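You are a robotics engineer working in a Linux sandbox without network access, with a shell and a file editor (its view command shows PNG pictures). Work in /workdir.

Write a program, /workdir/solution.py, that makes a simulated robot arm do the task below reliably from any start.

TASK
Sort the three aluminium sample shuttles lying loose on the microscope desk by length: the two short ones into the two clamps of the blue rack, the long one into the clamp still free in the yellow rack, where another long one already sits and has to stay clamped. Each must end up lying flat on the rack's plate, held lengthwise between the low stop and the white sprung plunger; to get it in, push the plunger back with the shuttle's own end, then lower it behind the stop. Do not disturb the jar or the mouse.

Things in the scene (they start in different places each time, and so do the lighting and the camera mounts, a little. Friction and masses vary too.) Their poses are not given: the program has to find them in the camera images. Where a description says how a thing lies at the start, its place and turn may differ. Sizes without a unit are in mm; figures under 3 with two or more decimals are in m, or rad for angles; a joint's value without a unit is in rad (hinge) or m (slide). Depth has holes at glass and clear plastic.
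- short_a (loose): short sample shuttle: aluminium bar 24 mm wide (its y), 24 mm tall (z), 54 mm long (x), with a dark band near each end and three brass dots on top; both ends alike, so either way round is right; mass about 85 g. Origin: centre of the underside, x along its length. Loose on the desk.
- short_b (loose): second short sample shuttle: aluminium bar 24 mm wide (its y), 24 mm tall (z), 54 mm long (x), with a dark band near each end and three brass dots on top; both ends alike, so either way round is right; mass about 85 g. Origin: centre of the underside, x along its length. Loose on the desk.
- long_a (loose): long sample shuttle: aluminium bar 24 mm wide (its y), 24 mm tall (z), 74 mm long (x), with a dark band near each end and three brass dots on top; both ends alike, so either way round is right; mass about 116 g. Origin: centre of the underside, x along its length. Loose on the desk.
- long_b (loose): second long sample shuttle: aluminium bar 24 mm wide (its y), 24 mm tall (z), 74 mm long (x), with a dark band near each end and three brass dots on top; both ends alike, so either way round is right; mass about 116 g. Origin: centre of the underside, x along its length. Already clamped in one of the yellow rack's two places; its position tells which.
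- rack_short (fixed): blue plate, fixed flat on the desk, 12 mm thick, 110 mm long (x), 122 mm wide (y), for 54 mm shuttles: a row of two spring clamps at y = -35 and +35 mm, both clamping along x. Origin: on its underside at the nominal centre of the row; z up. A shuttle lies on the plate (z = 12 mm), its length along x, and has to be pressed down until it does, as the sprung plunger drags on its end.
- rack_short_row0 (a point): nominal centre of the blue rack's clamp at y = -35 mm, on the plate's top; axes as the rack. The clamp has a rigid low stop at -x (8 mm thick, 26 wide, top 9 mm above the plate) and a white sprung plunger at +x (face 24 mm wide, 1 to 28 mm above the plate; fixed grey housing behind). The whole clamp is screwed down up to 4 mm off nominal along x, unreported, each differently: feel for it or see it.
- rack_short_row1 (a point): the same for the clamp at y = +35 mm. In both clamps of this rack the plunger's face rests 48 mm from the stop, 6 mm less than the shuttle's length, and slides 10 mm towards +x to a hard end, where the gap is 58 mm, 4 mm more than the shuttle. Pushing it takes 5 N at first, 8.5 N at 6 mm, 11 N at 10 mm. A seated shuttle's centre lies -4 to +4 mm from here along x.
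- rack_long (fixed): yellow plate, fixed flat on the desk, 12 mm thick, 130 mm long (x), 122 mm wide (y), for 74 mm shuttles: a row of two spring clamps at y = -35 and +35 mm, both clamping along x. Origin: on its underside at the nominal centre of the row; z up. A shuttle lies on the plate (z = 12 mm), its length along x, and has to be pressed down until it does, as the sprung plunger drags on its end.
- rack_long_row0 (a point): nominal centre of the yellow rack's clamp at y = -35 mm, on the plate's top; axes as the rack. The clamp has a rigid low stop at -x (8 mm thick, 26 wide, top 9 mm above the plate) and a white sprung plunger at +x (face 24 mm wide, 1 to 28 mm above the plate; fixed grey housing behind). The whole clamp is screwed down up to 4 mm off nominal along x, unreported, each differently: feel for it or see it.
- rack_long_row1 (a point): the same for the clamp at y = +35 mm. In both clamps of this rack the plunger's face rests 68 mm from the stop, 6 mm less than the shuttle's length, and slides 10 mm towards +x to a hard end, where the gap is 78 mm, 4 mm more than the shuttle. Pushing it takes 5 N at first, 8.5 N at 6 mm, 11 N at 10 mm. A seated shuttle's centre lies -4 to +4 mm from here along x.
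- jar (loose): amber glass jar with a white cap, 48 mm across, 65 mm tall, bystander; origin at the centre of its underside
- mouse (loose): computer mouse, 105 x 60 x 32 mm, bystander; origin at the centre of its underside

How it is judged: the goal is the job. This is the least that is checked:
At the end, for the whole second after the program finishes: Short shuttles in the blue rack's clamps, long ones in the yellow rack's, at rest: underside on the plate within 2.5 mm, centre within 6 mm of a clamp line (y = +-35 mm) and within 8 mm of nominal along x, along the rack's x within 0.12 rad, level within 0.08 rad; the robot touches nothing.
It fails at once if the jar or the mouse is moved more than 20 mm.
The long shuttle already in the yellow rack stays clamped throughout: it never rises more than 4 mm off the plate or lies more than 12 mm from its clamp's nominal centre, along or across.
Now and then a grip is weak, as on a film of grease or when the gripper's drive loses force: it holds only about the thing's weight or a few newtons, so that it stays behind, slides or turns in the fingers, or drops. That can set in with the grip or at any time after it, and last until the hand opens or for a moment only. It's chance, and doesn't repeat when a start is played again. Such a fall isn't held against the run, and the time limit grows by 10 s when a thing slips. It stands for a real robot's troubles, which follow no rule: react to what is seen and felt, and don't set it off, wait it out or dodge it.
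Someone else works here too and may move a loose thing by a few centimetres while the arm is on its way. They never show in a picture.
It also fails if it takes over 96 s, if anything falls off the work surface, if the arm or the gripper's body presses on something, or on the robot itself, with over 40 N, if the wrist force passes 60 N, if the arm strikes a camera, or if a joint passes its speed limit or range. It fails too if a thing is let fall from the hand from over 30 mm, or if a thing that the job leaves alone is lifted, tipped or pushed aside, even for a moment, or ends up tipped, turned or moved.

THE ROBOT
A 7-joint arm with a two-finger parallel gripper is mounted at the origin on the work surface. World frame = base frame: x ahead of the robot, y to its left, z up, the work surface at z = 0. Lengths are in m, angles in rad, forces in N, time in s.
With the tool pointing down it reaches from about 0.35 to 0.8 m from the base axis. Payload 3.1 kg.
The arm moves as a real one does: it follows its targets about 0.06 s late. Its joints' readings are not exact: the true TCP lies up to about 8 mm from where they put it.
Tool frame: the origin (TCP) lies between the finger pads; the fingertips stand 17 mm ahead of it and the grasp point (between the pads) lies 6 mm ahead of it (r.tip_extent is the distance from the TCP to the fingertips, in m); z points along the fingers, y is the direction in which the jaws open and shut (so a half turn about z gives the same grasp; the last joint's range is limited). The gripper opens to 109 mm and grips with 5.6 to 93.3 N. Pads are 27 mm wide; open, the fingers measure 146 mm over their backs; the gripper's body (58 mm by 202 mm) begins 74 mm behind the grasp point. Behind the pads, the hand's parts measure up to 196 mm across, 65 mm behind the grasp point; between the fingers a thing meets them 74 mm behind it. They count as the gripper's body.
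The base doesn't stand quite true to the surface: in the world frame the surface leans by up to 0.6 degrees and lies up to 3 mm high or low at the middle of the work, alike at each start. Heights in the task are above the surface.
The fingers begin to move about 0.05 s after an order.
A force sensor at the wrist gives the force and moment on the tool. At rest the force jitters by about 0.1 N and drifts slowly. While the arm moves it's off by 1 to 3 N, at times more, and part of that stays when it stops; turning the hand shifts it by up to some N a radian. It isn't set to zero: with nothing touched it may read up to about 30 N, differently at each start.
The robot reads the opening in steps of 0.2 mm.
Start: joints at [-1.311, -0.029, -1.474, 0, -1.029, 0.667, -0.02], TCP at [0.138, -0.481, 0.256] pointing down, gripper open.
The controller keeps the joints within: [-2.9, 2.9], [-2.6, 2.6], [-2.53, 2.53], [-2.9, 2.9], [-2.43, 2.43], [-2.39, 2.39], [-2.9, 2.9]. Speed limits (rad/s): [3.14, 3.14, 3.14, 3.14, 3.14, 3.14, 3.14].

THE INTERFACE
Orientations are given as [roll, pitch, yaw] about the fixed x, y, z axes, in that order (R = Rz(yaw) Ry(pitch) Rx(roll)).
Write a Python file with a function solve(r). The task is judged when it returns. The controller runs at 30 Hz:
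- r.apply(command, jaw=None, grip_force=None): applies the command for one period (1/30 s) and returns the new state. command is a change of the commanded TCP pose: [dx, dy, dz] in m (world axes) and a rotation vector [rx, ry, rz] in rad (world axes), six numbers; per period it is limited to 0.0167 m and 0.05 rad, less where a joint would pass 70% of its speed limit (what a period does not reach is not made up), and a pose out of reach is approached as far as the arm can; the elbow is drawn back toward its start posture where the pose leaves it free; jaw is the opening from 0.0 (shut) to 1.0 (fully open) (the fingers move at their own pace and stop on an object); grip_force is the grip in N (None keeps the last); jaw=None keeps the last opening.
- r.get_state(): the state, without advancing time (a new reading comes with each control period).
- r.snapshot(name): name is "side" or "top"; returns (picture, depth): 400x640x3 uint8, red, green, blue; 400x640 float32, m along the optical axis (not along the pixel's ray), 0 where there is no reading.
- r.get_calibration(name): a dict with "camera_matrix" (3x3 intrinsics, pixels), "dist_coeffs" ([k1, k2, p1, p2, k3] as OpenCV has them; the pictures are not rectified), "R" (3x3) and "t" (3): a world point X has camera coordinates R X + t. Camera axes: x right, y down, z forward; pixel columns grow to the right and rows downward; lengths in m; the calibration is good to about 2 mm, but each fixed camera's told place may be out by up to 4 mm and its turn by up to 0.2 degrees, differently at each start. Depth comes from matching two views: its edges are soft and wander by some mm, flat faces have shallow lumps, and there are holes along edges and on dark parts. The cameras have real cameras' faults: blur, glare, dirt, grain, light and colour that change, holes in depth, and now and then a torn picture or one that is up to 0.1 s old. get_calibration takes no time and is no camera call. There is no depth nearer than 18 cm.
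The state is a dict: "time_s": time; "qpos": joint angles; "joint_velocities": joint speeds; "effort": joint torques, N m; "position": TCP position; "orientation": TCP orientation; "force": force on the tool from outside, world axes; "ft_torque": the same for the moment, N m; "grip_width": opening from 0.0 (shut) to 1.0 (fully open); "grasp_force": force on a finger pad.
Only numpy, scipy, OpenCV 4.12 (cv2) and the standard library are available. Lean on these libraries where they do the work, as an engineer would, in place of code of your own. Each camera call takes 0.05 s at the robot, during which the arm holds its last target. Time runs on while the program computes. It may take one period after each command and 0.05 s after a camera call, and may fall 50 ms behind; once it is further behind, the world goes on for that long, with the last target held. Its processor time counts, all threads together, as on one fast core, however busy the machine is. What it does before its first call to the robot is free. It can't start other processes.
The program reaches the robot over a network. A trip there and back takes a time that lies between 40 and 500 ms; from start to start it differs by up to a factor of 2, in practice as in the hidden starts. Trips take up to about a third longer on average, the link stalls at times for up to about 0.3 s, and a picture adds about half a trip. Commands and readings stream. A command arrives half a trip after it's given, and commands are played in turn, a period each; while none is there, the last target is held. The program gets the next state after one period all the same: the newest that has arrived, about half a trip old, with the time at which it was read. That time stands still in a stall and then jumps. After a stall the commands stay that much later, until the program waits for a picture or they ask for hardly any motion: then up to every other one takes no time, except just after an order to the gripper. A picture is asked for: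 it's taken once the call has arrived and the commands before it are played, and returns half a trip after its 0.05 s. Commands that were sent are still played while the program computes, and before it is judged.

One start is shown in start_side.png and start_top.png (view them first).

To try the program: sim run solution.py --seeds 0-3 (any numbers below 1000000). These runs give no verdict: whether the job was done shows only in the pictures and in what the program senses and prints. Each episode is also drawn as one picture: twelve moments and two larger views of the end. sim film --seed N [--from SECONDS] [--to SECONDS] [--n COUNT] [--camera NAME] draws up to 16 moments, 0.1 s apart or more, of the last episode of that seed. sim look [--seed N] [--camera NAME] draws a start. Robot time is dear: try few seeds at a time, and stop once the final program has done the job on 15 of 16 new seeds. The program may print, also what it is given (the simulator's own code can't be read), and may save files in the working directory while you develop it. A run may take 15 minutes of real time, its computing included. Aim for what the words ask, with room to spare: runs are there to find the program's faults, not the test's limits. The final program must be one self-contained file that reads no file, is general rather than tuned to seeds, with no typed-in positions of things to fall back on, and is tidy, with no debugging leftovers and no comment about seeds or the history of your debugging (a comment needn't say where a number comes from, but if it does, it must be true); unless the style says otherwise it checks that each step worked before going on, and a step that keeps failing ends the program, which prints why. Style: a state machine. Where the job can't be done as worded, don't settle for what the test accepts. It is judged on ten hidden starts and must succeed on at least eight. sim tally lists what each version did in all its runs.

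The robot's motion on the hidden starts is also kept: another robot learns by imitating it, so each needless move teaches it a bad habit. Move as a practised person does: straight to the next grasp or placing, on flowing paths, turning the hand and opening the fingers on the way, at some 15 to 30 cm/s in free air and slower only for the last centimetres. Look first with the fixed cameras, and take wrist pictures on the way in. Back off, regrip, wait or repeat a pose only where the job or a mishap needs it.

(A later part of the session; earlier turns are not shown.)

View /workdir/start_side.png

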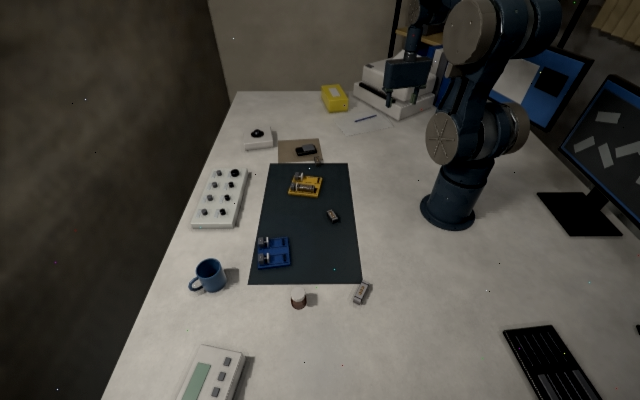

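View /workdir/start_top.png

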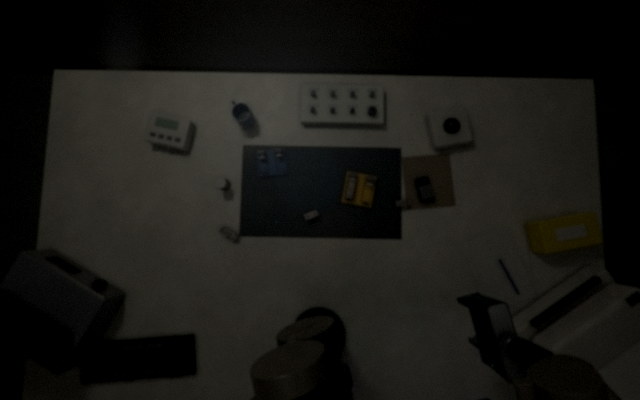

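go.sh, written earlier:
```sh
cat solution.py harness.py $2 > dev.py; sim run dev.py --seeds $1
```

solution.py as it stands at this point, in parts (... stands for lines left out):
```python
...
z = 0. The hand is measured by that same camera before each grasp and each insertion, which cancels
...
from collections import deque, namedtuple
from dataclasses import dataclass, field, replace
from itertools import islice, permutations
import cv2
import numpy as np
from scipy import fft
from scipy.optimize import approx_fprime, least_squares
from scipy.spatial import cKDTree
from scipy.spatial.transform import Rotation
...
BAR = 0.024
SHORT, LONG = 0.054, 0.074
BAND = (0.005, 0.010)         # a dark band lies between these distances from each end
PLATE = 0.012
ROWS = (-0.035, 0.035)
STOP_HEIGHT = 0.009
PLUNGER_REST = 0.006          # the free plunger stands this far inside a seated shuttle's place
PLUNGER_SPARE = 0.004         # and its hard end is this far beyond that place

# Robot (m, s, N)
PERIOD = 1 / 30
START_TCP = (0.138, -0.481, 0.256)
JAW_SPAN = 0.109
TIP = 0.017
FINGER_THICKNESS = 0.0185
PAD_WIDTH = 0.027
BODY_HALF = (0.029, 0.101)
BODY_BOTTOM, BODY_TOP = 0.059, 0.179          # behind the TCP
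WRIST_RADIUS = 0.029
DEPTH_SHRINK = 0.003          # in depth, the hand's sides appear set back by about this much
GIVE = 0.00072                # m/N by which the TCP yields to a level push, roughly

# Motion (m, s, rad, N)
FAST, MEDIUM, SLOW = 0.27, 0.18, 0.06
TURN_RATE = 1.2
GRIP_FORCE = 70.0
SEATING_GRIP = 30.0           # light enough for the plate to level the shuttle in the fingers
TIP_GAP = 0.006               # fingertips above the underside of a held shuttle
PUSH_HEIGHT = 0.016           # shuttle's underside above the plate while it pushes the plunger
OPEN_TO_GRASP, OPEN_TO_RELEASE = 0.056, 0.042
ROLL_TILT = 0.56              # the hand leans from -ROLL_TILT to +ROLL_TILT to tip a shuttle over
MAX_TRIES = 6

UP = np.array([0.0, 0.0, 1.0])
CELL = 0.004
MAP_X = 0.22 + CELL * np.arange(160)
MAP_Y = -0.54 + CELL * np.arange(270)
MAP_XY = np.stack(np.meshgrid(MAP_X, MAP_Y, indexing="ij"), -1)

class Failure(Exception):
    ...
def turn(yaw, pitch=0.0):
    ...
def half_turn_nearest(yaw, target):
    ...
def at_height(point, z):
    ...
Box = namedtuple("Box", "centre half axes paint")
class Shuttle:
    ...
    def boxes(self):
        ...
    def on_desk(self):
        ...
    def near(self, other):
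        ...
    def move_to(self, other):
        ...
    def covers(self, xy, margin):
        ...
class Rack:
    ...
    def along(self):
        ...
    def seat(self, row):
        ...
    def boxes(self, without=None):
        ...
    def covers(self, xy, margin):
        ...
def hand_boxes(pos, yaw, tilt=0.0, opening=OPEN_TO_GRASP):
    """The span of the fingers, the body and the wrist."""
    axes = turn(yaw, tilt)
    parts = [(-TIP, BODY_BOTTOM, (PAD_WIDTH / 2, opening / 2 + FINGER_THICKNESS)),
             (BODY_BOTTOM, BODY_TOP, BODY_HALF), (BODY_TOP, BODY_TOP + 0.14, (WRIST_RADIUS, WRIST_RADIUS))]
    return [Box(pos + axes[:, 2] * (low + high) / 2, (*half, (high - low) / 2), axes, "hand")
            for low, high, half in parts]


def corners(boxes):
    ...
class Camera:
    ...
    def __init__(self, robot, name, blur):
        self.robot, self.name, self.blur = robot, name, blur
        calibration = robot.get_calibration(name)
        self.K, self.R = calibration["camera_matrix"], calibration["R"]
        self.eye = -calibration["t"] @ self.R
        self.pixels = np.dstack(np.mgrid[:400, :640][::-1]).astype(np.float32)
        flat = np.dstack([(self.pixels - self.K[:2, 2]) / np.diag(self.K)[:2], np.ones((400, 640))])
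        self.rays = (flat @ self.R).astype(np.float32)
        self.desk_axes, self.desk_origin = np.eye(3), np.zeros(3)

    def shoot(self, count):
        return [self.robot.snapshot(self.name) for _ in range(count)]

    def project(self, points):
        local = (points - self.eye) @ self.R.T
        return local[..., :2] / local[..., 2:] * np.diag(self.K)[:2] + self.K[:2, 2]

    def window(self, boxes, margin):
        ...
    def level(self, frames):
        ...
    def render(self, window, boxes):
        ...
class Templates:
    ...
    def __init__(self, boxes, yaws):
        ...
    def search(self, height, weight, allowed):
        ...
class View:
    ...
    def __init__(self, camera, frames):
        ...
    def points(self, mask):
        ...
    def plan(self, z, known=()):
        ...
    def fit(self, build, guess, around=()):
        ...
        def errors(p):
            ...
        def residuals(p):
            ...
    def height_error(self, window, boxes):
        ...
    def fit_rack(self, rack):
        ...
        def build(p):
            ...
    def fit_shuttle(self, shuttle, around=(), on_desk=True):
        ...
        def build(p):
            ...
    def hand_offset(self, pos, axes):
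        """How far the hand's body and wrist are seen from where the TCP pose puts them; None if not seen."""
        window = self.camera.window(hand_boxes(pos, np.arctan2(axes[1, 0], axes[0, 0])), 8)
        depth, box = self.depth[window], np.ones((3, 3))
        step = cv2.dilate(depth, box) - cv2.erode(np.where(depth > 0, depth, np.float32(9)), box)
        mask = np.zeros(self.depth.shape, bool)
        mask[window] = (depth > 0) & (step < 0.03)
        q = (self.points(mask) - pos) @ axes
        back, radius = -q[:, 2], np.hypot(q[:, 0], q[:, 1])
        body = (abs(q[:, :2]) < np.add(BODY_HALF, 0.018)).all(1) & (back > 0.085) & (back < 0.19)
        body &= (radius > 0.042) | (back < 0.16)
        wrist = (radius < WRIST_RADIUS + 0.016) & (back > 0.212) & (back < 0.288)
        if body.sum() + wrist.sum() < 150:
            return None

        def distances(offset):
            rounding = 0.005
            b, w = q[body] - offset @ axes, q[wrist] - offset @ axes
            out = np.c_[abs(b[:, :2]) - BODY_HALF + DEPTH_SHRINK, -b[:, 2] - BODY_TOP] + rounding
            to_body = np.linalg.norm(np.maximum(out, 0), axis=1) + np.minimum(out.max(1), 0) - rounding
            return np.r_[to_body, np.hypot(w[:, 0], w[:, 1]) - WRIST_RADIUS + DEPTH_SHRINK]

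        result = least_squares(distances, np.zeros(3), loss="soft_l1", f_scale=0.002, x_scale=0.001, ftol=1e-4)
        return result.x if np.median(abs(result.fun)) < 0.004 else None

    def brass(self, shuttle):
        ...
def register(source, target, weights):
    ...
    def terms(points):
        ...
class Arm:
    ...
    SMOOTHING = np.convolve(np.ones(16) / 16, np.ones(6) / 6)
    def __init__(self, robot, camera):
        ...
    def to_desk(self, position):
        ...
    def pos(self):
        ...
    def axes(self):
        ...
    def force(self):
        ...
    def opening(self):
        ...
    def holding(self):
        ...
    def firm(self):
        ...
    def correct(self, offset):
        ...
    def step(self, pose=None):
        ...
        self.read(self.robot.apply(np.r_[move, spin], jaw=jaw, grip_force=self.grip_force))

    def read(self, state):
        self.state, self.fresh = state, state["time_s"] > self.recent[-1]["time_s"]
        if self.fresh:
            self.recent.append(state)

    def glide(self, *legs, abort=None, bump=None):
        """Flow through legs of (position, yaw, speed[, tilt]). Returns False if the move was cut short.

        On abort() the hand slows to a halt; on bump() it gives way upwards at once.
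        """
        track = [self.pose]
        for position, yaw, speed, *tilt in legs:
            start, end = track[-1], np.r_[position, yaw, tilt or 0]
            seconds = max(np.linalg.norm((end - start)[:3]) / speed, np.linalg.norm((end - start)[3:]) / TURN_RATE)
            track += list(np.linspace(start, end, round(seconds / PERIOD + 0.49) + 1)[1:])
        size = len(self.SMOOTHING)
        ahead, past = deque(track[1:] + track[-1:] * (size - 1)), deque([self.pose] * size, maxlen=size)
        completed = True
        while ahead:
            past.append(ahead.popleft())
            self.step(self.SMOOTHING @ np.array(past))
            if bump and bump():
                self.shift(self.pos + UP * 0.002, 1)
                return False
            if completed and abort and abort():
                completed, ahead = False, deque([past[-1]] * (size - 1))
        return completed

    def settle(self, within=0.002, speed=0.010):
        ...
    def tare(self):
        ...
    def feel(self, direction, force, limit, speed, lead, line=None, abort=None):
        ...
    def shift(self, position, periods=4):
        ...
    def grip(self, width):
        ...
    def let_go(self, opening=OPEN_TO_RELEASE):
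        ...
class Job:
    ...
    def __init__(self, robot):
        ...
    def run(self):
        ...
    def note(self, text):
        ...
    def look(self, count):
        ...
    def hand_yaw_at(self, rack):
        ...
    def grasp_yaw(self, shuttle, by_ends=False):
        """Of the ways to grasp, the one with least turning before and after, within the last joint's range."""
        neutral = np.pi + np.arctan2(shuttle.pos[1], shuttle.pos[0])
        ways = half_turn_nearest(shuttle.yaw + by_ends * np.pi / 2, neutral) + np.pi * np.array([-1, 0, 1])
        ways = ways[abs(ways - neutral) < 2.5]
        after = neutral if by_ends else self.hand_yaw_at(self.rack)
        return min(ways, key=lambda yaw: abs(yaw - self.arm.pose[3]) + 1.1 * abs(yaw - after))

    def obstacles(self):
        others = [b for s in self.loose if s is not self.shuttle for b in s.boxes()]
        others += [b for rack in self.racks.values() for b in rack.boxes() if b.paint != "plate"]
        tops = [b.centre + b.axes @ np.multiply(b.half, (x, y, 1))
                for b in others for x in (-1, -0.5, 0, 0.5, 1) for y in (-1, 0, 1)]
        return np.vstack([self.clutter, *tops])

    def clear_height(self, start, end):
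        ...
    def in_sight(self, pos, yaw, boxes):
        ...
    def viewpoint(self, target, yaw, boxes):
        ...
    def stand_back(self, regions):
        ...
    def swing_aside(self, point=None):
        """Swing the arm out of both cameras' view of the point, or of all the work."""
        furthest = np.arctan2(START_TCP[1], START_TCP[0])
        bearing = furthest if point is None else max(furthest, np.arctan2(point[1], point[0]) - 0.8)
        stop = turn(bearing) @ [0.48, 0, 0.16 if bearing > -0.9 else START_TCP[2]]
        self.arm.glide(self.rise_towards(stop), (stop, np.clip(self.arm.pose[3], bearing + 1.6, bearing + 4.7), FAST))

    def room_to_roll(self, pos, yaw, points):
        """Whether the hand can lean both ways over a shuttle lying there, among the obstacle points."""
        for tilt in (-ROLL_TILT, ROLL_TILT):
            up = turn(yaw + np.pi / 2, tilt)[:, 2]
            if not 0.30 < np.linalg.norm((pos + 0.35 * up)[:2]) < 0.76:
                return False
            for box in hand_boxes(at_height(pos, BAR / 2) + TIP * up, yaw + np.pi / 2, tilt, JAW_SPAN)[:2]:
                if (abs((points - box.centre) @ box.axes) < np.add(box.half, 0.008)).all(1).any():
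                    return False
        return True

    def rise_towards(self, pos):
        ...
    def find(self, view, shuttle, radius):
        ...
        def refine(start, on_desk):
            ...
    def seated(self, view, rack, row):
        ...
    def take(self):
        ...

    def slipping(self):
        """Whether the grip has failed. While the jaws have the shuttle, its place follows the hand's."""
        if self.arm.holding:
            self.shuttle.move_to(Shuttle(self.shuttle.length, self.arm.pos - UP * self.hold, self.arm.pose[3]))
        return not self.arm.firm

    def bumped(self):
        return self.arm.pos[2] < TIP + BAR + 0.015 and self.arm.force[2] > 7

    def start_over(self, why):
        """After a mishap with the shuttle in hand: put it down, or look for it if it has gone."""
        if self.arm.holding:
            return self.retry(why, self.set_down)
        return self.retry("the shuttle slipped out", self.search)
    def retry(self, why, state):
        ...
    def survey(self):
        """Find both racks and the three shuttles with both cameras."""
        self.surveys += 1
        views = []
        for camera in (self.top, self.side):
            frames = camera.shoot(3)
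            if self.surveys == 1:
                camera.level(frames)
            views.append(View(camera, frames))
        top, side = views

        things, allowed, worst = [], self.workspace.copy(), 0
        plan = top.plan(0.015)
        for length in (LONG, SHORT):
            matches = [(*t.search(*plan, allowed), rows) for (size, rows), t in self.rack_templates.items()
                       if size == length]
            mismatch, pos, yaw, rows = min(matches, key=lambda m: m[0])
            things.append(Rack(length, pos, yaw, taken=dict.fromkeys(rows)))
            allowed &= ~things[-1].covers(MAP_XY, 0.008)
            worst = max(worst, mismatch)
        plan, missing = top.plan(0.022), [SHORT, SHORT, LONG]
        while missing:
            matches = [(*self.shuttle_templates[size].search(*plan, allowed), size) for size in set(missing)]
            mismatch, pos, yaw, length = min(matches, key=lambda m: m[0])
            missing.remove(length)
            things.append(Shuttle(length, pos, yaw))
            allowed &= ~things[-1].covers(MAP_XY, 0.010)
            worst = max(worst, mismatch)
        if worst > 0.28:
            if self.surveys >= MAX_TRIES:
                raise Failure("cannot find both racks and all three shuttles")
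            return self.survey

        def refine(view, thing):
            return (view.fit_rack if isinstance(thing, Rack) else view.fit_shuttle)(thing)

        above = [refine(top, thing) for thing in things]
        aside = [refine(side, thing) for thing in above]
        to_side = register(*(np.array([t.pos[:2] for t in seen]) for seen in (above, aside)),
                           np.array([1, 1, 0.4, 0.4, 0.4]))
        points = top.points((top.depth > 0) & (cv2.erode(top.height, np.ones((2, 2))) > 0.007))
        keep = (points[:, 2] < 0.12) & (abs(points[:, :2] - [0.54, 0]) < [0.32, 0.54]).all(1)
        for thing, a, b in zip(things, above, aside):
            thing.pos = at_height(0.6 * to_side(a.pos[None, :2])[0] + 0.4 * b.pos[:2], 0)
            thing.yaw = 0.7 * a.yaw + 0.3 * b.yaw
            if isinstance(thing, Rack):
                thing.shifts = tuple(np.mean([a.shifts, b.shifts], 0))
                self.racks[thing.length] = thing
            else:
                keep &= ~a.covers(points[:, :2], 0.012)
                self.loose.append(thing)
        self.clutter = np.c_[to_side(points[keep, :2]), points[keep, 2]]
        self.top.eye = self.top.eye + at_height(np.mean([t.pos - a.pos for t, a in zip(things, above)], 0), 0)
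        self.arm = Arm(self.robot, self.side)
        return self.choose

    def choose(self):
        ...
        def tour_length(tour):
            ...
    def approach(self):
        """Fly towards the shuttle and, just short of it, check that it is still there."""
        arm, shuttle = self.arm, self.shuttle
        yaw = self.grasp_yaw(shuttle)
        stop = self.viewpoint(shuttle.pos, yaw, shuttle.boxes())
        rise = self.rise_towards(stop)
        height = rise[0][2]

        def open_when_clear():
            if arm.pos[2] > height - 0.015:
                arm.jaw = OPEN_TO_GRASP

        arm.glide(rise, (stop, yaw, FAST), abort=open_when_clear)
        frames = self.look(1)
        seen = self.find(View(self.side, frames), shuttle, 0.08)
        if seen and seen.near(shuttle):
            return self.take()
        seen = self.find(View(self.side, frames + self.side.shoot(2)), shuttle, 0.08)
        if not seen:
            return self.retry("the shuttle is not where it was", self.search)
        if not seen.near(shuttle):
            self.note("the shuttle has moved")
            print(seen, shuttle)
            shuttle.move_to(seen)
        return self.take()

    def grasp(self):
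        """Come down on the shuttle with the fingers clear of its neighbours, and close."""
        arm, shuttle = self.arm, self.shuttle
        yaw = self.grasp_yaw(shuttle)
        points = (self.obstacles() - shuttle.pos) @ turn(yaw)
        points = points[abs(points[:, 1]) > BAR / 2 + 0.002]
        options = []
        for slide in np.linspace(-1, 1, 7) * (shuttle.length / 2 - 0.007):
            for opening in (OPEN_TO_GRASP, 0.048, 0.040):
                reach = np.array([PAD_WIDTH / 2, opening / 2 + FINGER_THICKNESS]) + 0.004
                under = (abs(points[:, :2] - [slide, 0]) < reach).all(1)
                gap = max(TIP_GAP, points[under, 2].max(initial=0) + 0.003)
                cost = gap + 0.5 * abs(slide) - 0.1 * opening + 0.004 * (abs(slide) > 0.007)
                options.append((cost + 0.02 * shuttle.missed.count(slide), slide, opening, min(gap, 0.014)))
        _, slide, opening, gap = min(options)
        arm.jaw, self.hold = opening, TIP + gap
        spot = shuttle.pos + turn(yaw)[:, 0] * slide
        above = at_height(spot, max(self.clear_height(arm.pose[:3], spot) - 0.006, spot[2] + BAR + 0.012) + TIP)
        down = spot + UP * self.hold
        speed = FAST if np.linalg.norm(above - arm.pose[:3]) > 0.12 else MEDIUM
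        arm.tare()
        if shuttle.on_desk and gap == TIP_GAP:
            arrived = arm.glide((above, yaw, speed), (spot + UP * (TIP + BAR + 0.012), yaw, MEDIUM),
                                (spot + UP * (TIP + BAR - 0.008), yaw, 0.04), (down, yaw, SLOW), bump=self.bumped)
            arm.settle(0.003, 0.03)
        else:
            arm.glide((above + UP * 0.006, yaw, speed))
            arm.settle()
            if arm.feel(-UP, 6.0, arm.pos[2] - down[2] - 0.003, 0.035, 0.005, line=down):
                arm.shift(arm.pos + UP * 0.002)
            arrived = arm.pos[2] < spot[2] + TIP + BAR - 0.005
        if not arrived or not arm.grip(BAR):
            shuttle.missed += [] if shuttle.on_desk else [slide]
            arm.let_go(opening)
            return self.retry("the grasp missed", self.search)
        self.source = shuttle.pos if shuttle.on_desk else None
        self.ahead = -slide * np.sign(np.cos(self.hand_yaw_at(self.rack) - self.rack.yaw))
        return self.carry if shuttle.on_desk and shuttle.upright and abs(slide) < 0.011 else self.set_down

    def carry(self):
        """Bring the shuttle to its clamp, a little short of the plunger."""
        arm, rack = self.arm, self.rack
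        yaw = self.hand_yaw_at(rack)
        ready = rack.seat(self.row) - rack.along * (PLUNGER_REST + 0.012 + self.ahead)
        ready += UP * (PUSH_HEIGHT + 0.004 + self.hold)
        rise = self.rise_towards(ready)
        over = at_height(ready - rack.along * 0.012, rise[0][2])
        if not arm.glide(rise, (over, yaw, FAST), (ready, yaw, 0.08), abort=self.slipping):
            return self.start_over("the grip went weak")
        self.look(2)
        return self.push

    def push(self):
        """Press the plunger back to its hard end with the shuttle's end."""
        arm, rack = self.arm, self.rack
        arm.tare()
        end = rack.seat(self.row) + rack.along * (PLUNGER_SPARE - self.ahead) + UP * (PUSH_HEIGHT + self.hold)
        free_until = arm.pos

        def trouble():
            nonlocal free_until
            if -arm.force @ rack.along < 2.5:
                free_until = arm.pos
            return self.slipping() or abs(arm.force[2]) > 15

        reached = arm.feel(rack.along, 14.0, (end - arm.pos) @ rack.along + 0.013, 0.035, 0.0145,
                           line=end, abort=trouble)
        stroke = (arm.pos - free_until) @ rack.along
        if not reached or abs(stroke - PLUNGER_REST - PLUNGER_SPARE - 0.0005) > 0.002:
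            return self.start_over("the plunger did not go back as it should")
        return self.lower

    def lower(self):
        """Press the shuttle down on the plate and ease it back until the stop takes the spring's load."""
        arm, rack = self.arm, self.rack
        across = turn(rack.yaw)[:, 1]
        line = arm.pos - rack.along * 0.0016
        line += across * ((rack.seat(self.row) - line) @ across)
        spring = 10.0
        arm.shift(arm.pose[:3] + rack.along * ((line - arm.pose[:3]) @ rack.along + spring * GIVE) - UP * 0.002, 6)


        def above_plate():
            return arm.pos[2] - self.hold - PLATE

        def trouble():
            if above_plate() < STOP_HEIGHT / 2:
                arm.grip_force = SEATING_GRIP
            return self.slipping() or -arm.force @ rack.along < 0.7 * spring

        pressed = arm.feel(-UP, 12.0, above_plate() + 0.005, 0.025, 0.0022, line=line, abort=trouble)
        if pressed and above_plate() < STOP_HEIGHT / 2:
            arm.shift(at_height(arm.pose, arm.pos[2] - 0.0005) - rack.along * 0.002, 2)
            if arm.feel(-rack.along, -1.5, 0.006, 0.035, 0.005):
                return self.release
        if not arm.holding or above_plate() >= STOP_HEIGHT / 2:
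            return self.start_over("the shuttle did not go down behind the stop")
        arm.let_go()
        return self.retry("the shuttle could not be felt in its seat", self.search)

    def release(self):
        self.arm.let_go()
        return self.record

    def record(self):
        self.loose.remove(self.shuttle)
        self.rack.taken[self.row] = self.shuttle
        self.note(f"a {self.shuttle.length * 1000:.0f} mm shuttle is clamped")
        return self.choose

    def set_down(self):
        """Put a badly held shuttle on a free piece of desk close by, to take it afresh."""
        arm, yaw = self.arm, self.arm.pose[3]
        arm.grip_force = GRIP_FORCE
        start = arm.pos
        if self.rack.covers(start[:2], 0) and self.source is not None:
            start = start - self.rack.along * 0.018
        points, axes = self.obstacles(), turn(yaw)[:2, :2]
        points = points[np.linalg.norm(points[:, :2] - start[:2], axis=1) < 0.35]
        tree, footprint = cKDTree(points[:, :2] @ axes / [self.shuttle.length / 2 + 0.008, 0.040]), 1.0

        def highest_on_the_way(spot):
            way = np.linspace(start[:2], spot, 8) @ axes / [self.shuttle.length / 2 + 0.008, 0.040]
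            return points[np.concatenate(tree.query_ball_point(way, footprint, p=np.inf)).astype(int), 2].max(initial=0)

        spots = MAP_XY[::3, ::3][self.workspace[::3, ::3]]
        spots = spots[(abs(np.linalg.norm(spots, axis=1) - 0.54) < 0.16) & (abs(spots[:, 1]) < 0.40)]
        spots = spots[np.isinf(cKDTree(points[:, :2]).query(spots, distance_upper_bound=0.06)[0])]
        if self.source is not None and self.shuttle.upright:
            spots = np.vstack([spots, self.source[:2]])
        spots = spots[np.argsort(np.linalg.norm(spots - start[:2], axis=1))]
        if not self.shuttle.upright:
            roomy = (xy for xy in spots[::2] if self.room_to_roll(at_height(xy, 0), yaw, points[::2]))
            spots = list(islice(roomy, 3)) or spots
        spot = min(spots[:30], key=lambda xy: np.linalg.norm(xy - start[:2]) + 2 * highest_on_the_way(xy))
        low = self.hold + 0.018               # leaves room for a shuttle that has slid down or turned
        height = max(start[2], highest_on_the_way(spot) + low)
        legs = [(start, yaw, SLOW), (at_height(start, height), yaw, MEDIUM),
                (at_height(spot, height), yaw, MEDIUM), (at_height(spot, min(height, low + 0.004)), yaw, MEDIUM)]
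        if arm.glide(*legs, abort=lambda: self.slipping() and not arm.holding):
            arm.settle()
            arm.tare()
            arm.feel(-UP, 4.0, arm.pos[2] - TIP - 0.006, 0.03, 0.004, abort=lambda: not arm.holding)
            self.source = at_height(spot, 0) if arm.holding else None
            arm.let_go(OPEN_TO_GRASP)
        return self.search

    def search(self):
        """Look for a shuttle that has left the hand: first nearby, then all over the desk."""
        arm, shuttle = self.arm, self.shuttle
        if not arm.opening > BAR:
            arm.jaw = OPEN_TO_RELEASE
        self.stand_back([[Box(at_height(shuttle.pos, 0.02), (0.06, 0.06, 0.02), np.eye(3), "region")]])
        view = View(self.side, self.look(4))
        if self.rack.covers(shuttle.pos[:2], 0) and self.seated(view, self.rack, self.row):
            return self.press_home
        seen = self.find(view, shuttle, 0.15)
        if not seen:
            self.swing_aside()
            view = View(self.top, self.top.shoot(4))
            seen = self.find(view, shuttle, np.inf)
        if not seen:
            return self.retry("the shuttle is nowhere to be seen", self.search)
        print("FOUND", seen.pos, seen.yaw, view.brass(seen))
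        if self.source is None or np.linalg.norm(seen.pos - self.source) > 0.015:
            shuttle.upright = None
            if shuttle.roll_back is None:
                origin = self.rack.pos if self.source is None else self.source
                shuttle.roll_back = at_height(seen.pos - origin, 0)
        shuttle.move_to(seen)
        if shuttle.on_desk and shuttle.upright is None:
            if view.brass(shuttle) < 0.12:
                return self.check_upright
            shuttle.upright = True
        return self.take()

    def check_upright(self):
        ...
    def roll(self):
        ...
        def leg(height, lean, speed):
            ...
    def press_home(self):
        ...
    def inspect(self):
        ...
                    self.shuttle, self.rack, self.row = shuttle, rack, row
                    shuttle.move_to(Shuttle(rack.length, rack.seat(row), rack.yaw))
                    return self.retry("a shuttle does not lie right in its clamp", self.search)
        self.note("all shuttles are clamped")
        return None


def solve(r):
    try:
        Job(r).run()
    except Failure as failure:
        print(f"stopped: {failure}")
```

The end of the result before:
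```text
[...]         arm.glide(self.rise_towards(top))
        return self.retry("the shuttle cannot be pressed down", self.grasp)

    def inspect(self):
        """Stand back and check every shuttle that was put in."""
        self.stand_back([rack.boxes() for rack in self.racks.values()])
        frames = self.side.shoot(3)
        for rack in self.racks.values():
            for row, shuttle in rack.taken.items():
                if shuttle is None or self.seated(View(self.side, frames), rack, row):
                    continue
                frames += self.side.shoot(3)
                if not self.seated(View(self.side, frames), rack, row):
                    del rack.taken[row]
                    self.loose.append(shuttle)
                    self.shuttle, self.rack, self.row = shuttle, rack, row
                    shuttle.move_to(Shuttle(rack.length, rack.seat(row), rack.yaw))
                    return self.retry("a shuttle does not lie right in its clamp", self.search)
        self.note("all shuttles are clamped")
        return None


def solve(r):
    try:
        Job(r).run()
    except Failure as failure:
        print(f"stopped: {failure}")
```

```bash
cd /workdir; python3 - <<'E'
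import re
s=open('solution.py').read()
def rep(a,b):
    global s
    assert a in s,a
    s=s.replace(a,b)
def between(a,b,new):
    global s
    i=s.index(a);j=s.index(b,i);s=s[:i]+new+s[j:]
s=re.sub(r'\n *print\((?:"SEAT"|"FOUND"|"BRASS"|"PROUD"|seen, shuttle).*','',s)
rep("PLUNGER_SPARE = 0.004         # and its hard end is this far beyond that place\n","PLUNGER_SPARE = 0.004         # and its hard end is this far beyond that place\nSPRING = 10.0                 # N with which the plunger pushes near its hard end\n")
rep("        spring = 10.0\n","");rep("spring * GIVE","SPRING * GIVE");rep("0.7 * spring","0.7 * SPRING");rep("6)\n\n\n        def above","6)\n\n        def above")
rep("MAX_TRIES = 6\n","MAX_TRIES = 7\n")
rep('''    """The span of the fingers, the body and the wrist."""''','''    """The span of the fingers, the body, the wrist and the joints above it."""''')
rep('''             (BODY_BOTTOM, BODY_TOP, BODY_HALF), (BODY_TOP, BODY_TOP + 0.14, (WRIST_RADIUS, WRIST_RADIUS))]''','''             (BODY_BOTTOM, BODY_TOP, BODY_HALF),
             (BODY_TOP, WRIST_TOP, (WRIST_RADIUS, WRIST_RADIUS)),
             (WRIST_TOP, WRIST_TOP + 0.25, (0.07, 0.07))]''')
rep("BODY_BOTTOM, BODY_TOP = 0.059, 0.179          # behind the TCP","BODY_BOTTOM, BODY_TOP, WRIST_TOP = 0.059, 0.179, 0.31     # behind the TCP")
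rep("axes[0, 0])), 8)","axes[0, 0]))[:3], 8)")
rep('''        self.desk_axes, self.desk_origin = np.eye(3), np.zeros(3)

    def shoot(self, count):
        return [self.robot.snapshot(self.name) for _ in range(count)]
''','''        self.desk_axes, self.desk_origin = np.eye(3), np.zeros(3)
        self.unbend = cv2.initUndistortRectifyMap(
            self.K, calibration["dist_coeffs"], None, self.K, (640, 400), cv2.CV_32FC2)[0]

    def shoot(self, count):
        """Rectified (picture, depth) pairs."""
        return [tuple(cv2.remap(image, self.unbend, None, cv2.INTER_NEAREST)
                      for image in self.robot.snapshot(self.name)) for _ in range(count)]
''')
# grasp planning helper
between("        points = (self.obstacles() - shuttle.pos) @ turn(yaw)\n","        arm.jaw, self.hold = opening","        slide, opening, gap = self.finger_places(shuttle, yaw)\n")
between("        start = arm.pos\n        if self.rack.covers","        legs = [(start",'''        start = arm.pos
        if self.source is not None and self.rack.covers(start[:2], 0):
            start = start - self.rack.along * 0.018       # off the plunger first
        spot, highest = self.free_spot(start, yaw)
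        low = self.hold + 0.018               # leaves room for a shuttle that has slid down or turned
        height = max(start[2], highest + low)
''')
rep("    def room_to_roll(",'''    def finger_places(self, shuttle, yaw):
        """Where along the shuttle to grasp, how wide to open and how high to keep the fingertips."""
        points = (self.obstacles() - shuttle.pos) @ turn(yaw)
        points = points[abs(points[:, 1]) > BAR / 2 + 0.002]
        options = []
        for slide in np.arange(-3, 4) / 3 * (shuttle.length / 2 - 0.007):
            for opening in (OPEN_TO_GRASP, 0.048, 0.040):
                reach = np.array([PAD_WIDTH / 2, opening / 2 + FINGER_THICKNESS]) + 0.004
                under = (abs(points[:, :2] - [slide, 0]) < reach).all(1)
                gap = max(TIP_GAP, points[under, 2].max(initial=0) + 0.003)
                cost = gap + 0.7 * abs(slide) - 0.1 * opening + 0.02 * shuttle.missed.count(slide)
                options.append((cost, slide, opening, min(gap, 0.014)))
        return min(options)[1:]

    def free_spot(self, start, yaw):
        """A place on the desk near start for the held shuttle, and the highest thing on the way there."""
        points = self.obstacles()
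        spots = MAP_XY[::3, ::3][self.workspace[::3, ::3]]
        spots = spots[(abs(np.linalg.norm(spots, axis=1) - 0.54) < 0.16) & (abs(spots[:, 1]) < 0.40)]
        spots = spots[np.isinf(cKDTree(points[:, :2]).query(spots, distance_upper_bound=0.06)[0])]
        if self.source is not None and self.shuttle.upright:
            spots = np.vstack([spots, self.source[:2]])
        spots = spots[np.argsort(np.linalg.norm(spots - start[:2], axis=1))]
        if not self.shuttle.upright:
            roomy = (xy for xy in spots[::2] if self.room_to_roll(at_height(xy, 0), yaw, points[::2]))
            spots = list(islice(roomy, 3)) or spots
        per_footprint = turn(yaw)[:2, :2] / [self.shuttle.length / 2 + 0.008, 0.040]
        tree = cKDTree(points[:, :2] @ per_footprint)

        def highest_on_the_way(spot):
            passed = tree.query_ball_point(np.linspace(start[:2], spot, 8) @ per_footprint, 1.0, p=np.inf)
            return points[np.concatenate(passed).astype(int), 2].max(initial=0)

        spot = min(spots[:30], key=lambda xy: np.linalg.norm(xy - start[:2]) + 2 * highest_on_the_way(xy))
        return spot, highest_on_the_way(spot)

    def room_to_roll(''')
rep("if not arm.opening > BAR:","if not arm.holding:")
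rep('''        if not arm.glide(rise, (over, yaw, FAST), (ready, yaw, 0.08), abort=self.slipping):
            return self.start_over("the grip went weak")
''','''        if not arm.glide(rise, (over, yaw, FAST), (ready, yaw, 0.08), abort=self.slipping,
                         bump=lambda: np.linalg.norm(arm.pos - ready) < 0.035 and arm.force[2] > 9):
            return self.start_over("the shuttle has slid in the fingers")
''')
rep('''abort=lambda: self.slipping() and not arm.holding''','''abort=lambda: self.slipping() and not arm.holding''')
rep('''        height = rise[0][2]

        def open_when_clear():
            if arm.pos[2] > height - 0.015:''','''
        def open_when_clear():
            if arm.pos[2] > rise[0][2] - 0.015:''')
rep("abort=open_when_clear","each=open_when_clear")
rep("abort=None, bump=None):","abort=None, bump=None, each=None):")
rep("on bump() it gives way upwards at once.","on bump() it gives way upwards at once.\n        each() is called every period.")
rep("            if bump and bump():","            if each:\n                each()\n            if bump and bump():")
rep('''        def trouble():
            nonlocal''','''        def watch():
            nonlocal''');rep("line=end, abort=trouble","line=end, abort=watch");rep("def trouble():\n            if above","def watch():\n            if above");rep("abort=trouble","abort=watch")
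rep("    def release(self):\n","    def release(self):\n        \"\"\"Open the jaws on the seated shuttle.\"\"\"\n")
rep("    def record(self):\n","    def record(self):\n        \"\"\"Book the clamp as filled.\"\"\"\n")
rep("    def obstacles(self):\n","    def obstacles(self):\n        \"\"\"Points on top of everything but the shuttle in work.\"\"\"\n")
rep("    def bumped(self):\n","    def bumped(self):\n        \"\"\"Whether the fingers have come down on something near the desk.\"\"\"\n")
rep("""        self.top.eye = self""","""        # From here on the top camera, too, reports places as the side camera sees them.
        self.top.eye = self""")
open('solution.py','w').write(s)
h=open('harness.py').read()
h=h.replace("def solve(r):",'''_seated=Job.seated
def _s2(self,view,rack,row):
    around = replace(rack, taken={**rack.taken, row: None}).boxes(without=row);keep=[];fs=view.fit_shuttle
    view.fit_shuttle=lambda *a,**k:(keep.append(fs(*a,**k)),keep[-1])[1]
    ok=_seated(self,view,rack,row);view.fit_shuttle=fs;e=keep[0]
    print('  SEAT',ok,rack.length,row,((e.pos-rack.seat(row))@turn(rack.yaw)*1e3).round(1),round(e.yaw-rack.yaw,2),round(e.pitch,2));return ok
Job.seated=_s2
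_br=View.brass
def _b2(self,sh):
    b=_br(self,sh)
    if sh.on_desk:print('  brass',self.camera.name,round(b,3),sh.pos.round(3),round(sh.yaw,2))
    return b
View.brass=_b2
def solve(r):''')
open('harness.py','w').write(h)
E
awk 'length>120' solution.py
cat > inj2.py <<'E'

def HOOK(s,jaw,gf):
    J=s.job;a=J.arm;st=s.__dict__.setdefault('inj',dict(left=0,done=set(),mode=None))
    if st['mode'] is None: st['mode']=int(abs(J.racks[LONG].pos[0])*1e3+.5)//10%2;print('MODE',st['mode'])
    if st['left']>0:
        st['left']-=1;return .235,gf
    n=3-len(J.loose);fire=False
    if n not in st['done'] and J.rack:
        dist=np.linalg.norm((a.pose[:3]-J.rack.seat(J.row))[:2]);z=a.pos[2]-J.hold-PLATE
        if st['mode']==0: fire=(n==0 and s.name=='lower' and z<.0055) or (n==1 and s.name=='push' and -a.force@J.rack.along>7)
        else: fire=(n==0 and s.name=='carry' and dist<.04) or (n==2 and s.name=='carry' and np.linalg.norm((a.pose[:3]-J.source)[:2])>.05)
    if fire: st['done'].add(n);st['left']=6;print('INJECT',s.name,round(a.state['time_s'],1))
    return jaw,gf
E
bash go.sh 12-15 inj2.py
```

```text
seed 12: ran (64.03 s, 2.45 s of it while the program computed)
  peaks (forces smoothed over 0.04 s; joint_speed as a share of its limit): {'wrist_N': 24.24, 'joint_speed': 0.49}
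  printed:
    MODE 0
    INJECT lower 12.8
     13.2 s  the shuttle could not be felt in its seat
      SEAT True 0.054 0 [ 0.  -0.2  0.2] -0.0 -0.01
     18.3 s  a 54 mm shuttle is clamped
    INJECT push 26.6
     26.8 s  the plunger did not go back as it should
      SEAT False 0.074 1 [  7.1 -17.2 -18.7] 0.17 -0.18
      brass side 0.001 [0.563 0.143 0.   ] 2.61
      brass top 0.1 [0.563 0.146 0.   ] 2.59
     43.2 s  a 74 mm shuttle is clamped
     55.0 s  a 54 mm shuttle is clamped
      SEAT True 0.074 1 [-1.9 -1.3 -0.2] 0.01 -0.02
      SEAT True 0.054 0 [0.7 0.6 0.6] -0.0 -0.03
      SEAT True 0.054 1 [-0.3  2.   2.5] 0.0 -0.03
     57.0 s  all shuttles are clamped
     survey@0.0 choose@1.7 approach@1.7 grasp@4.7(yaw -2.17) carry@6.8 push@10.5[11.5  0.3 14.2] lower@11.8[17.2 -1.1  0. ] search@13.2 press_home@15.7 record@18.3
     choose@18.3 approach@18.3 grasp@20.7(yaw 0.70) carry@23.1 push@25.7[ 7.8  0.5 15.2] set_down@26.8 search@27.7 check_upright@30.6 grasp@33.7(yaw -0.55) carry@37.3 push@39.7[ 4.8 -0.7 14.3] lower@40.8[0.4 0.7 0.3] release@42.9 record@43.2
     choose@43.2 approach@43.2 grasp@45.7(yaw -1.21) carry@48.0 push@51.5[ 9.1 -0.4 14.1] lower@52.8[ 4.8 -0.2 -0.2] release@54.7 record@55.0
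     choose@55.0 inspect@55.0
    END 57.0
    TOP 0.074 0 pre [0.9 0.7] -0.014 brass 5.0
    TOP 0.074 1 put [1.  3.6] 0.021 brass 7.4
    TOP 0.054 0 put [ 1.1 -0.9] -0.019 brass 8.5
    TOP 0.054 1 put [-0.9  0.8] -0.007 brass 8.9
    saved 24
seed 13: stopped at 28.86 s: the force at the wrist passed 60 N (28.86 s, 1.18 s of it while the program computed)
  peaks (forces smoothed over 0.04 s; joint_speed as a share of its limit): {'wrist_N': 60.28, 'joint_speed': 0.41}; upsets: ['short_a was moved 32 mm at 3.7 s']
  printed:
    MODE 0
    INJECT lower 12.2
     12.7 s  the shuttle could not be felt in its seat
      SEAT True 0.054 0 [-2.7  2.5  5. ] -0.07 0.05
     17.8 s  a 54 mm shuttle is clamped
     20.9 s  the shuttle has moved
    INJECT push 27.4
     27.8 s  the plunger did not go back as it should
seed 14: ran (64.95 s, 2.41 s of it while the program computed)
  peaks (forces smoothed over 0.04 s; joint_speed as a share of its limit): {'wrist_N': 32.12, 'joint_speed': 0.47}
  printed:
    MODE 0
    INJECT lower 11.9
     12.4 s  the shuttle could not be felt in its seat
      SEAT True 0.054 0 [ 1.3 -0.5  4.4] 0.03 0.01
     17.3 s  a 54 mm shuttle is clamped
    INJECT push 25.2
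     25.5 s  the plunger did not go back as it should
      SEAT False 0.054 1 [ -0.8 -23.  -19.7] 0.07 -0.07
      brass top 0.108 [ 0.35  -0.133  0.   ] 1.89
      brass top 0.104 [ 0.349 -0.133  0.   ] 2.02
     44.4 s  a 54 mm shuttle is clamped
     55.4 s  a 74 mm shuttle is clamped
      SEAT True 0.074 1 [1.4 0.1 1. ] -0.02 -0.03
      SEAT True 0.054 0 [1.5 1.8 3.1] 0.02 -0.01
      SEAT True 0.054 1 [3.1 0.4 2. ] -0.0 -0.04
     57.6 s  all shuttles are clamped
     survey@0.1 choose@1.9 approach@1.9 grasp@4.9(yaw -0.50) carry@7.2 push@9.7[ 7.6  1.2 14.5] lower@10.9[12.9 -2.2  0.8] search@12.4 press_home@14.7 record@17.3
     choose@17.3 approach@17.3 grasp@19.5(yaw 0.38) carry@21.9 push@24.4[11.2 -0.4 15.7] set_down@25.5 search@27.0 check_upright@33.0 grasp@34.7(yaw -1.13) carry@38.1 push@41.1[ 4.7  0.9 14.4] lower@42.3[ 0.4 -0.9  0.2] release@44.1 record@44.4
     choose@44.4 approach@44.4 grasp@46.9(yaw -0.72) carry@49.1 push@51.8[ 8.2 -0.2 14.3] lower@53.0[ 3.7 -0.  -0.4] release@55.1 record@55.4
     choose@55.4 inspect@55.4
    END 57.575
    TOP 0.074 0 pre [0.  0.1] -0.022 brass 5.6
    TOP 0.074 1 put [0.5 1.6] -0.005 brass 7.9
    TOP 0.054 0 put [ 0.3 -1.6] -0.038 brass 5.2
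    TOP 0.054 1 put [-0.2  0.4] -0.035 brass 7.6
    saved 25
seed 15: ran (74.14 s, 2.56 s of it while the program computed)
  peaks (forces smoothed over 0.04 s; joint_speed as a share of its limit): {'wrist_N': 25.85, 'joint_speed': 0.45}
  printed:
    MODE 0
      7.6 s  the shuttle has slid in the fingers
    INJECT lower 19.7
     20.2 s  the shuttle could not be felt in its seat
      SEAT True 0.054 0 [ 2.9 -1.2  0.7] -0.03 -0.04
     25.0 s  a 54 mm shuttle is clamped
    INJECT push 33.6
     33.8 s  the plunger did not go back as it should
      SEAT False 0.054 1 [  4.   -5.7 -19.6] 0.02 -0.11
      brass top 0.071 [0.427 0.199 0.   ] 1.26
      brass top 0.066 [0.428 0.2   0.   ] 1.26
     54.5 s  a 54 mm shuttle is clamped
     66.0 s  a 74 mm shuttle is clamped
      SEAT True 0.074 0 [0.1 2.1 1. ] 0.03 -0.01
      SEAT True 0.054 0 [ 3.3 -0.5  1.4] 0.02 -0.1
      SEAT True 0.054 1 [ 0.9 -0.8  1.3] -0.0 -0.02
     67.9 s  all shuttles are clamped
     survey@0.2 choose@1.9 approach@1.9 grasp@4.5(yaw -1.20) carry@6.9 set_down@7.6 search@9.1 grasp@11.7(yaw -1.26) carry@14.0 push@17.6[ 7.6 -0.5 14.5] lower@18.8[14.1  1.3  0.8] search@20.2 press_home@22.4 record@25.0
     choose@25.0 approach@25.0 grasp@27.4(yaw -0.27) carry@29.9 push@32.6[11.7 -0.  15.1] set_down@33.8 search@34.8 check_upright@41.8 grasp@45.0(yaw 1.26) carry@48.2 push@51.3[ 4.7 -1.3 14.6] lower@52.5[0.5 0.8 0.8] release@54.2 record@54.5
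     choose@54.5 approach@54.5 grasp@57.2(yaw 1.13) carry@59.6 push@62.6[ 7.4  1.5 14.6] lower@63.8[ 3.  -0.9 -1.2] release@65.7 record@66.0
     choose@66.0 inspect@66.0
    END 67.8667
    TOP 0.074 1 pre [0.2 0. ] -0.017 brass 2.6
    TOP 0.074 0 put [ 0.2 -2.3] -0.014 brass 2.7
    TOP 0.054 0 put [1.5 0. ] -0.026 brass 7.9
    TOP 0.054 1 put [0.7 0.8] -0.026 brass 6.8
    saved 26
seed 12 drawn, picture: /workdir/pics/film_39_12.png
seed 13 drawn, picture: /workdir/pics/film_39_13.png
seed 14 drawn, picture: /workdir/pics/film_39_14.png
seed 15 drawn, picture: /workdir/pics/film_39_15.png
4 run
```

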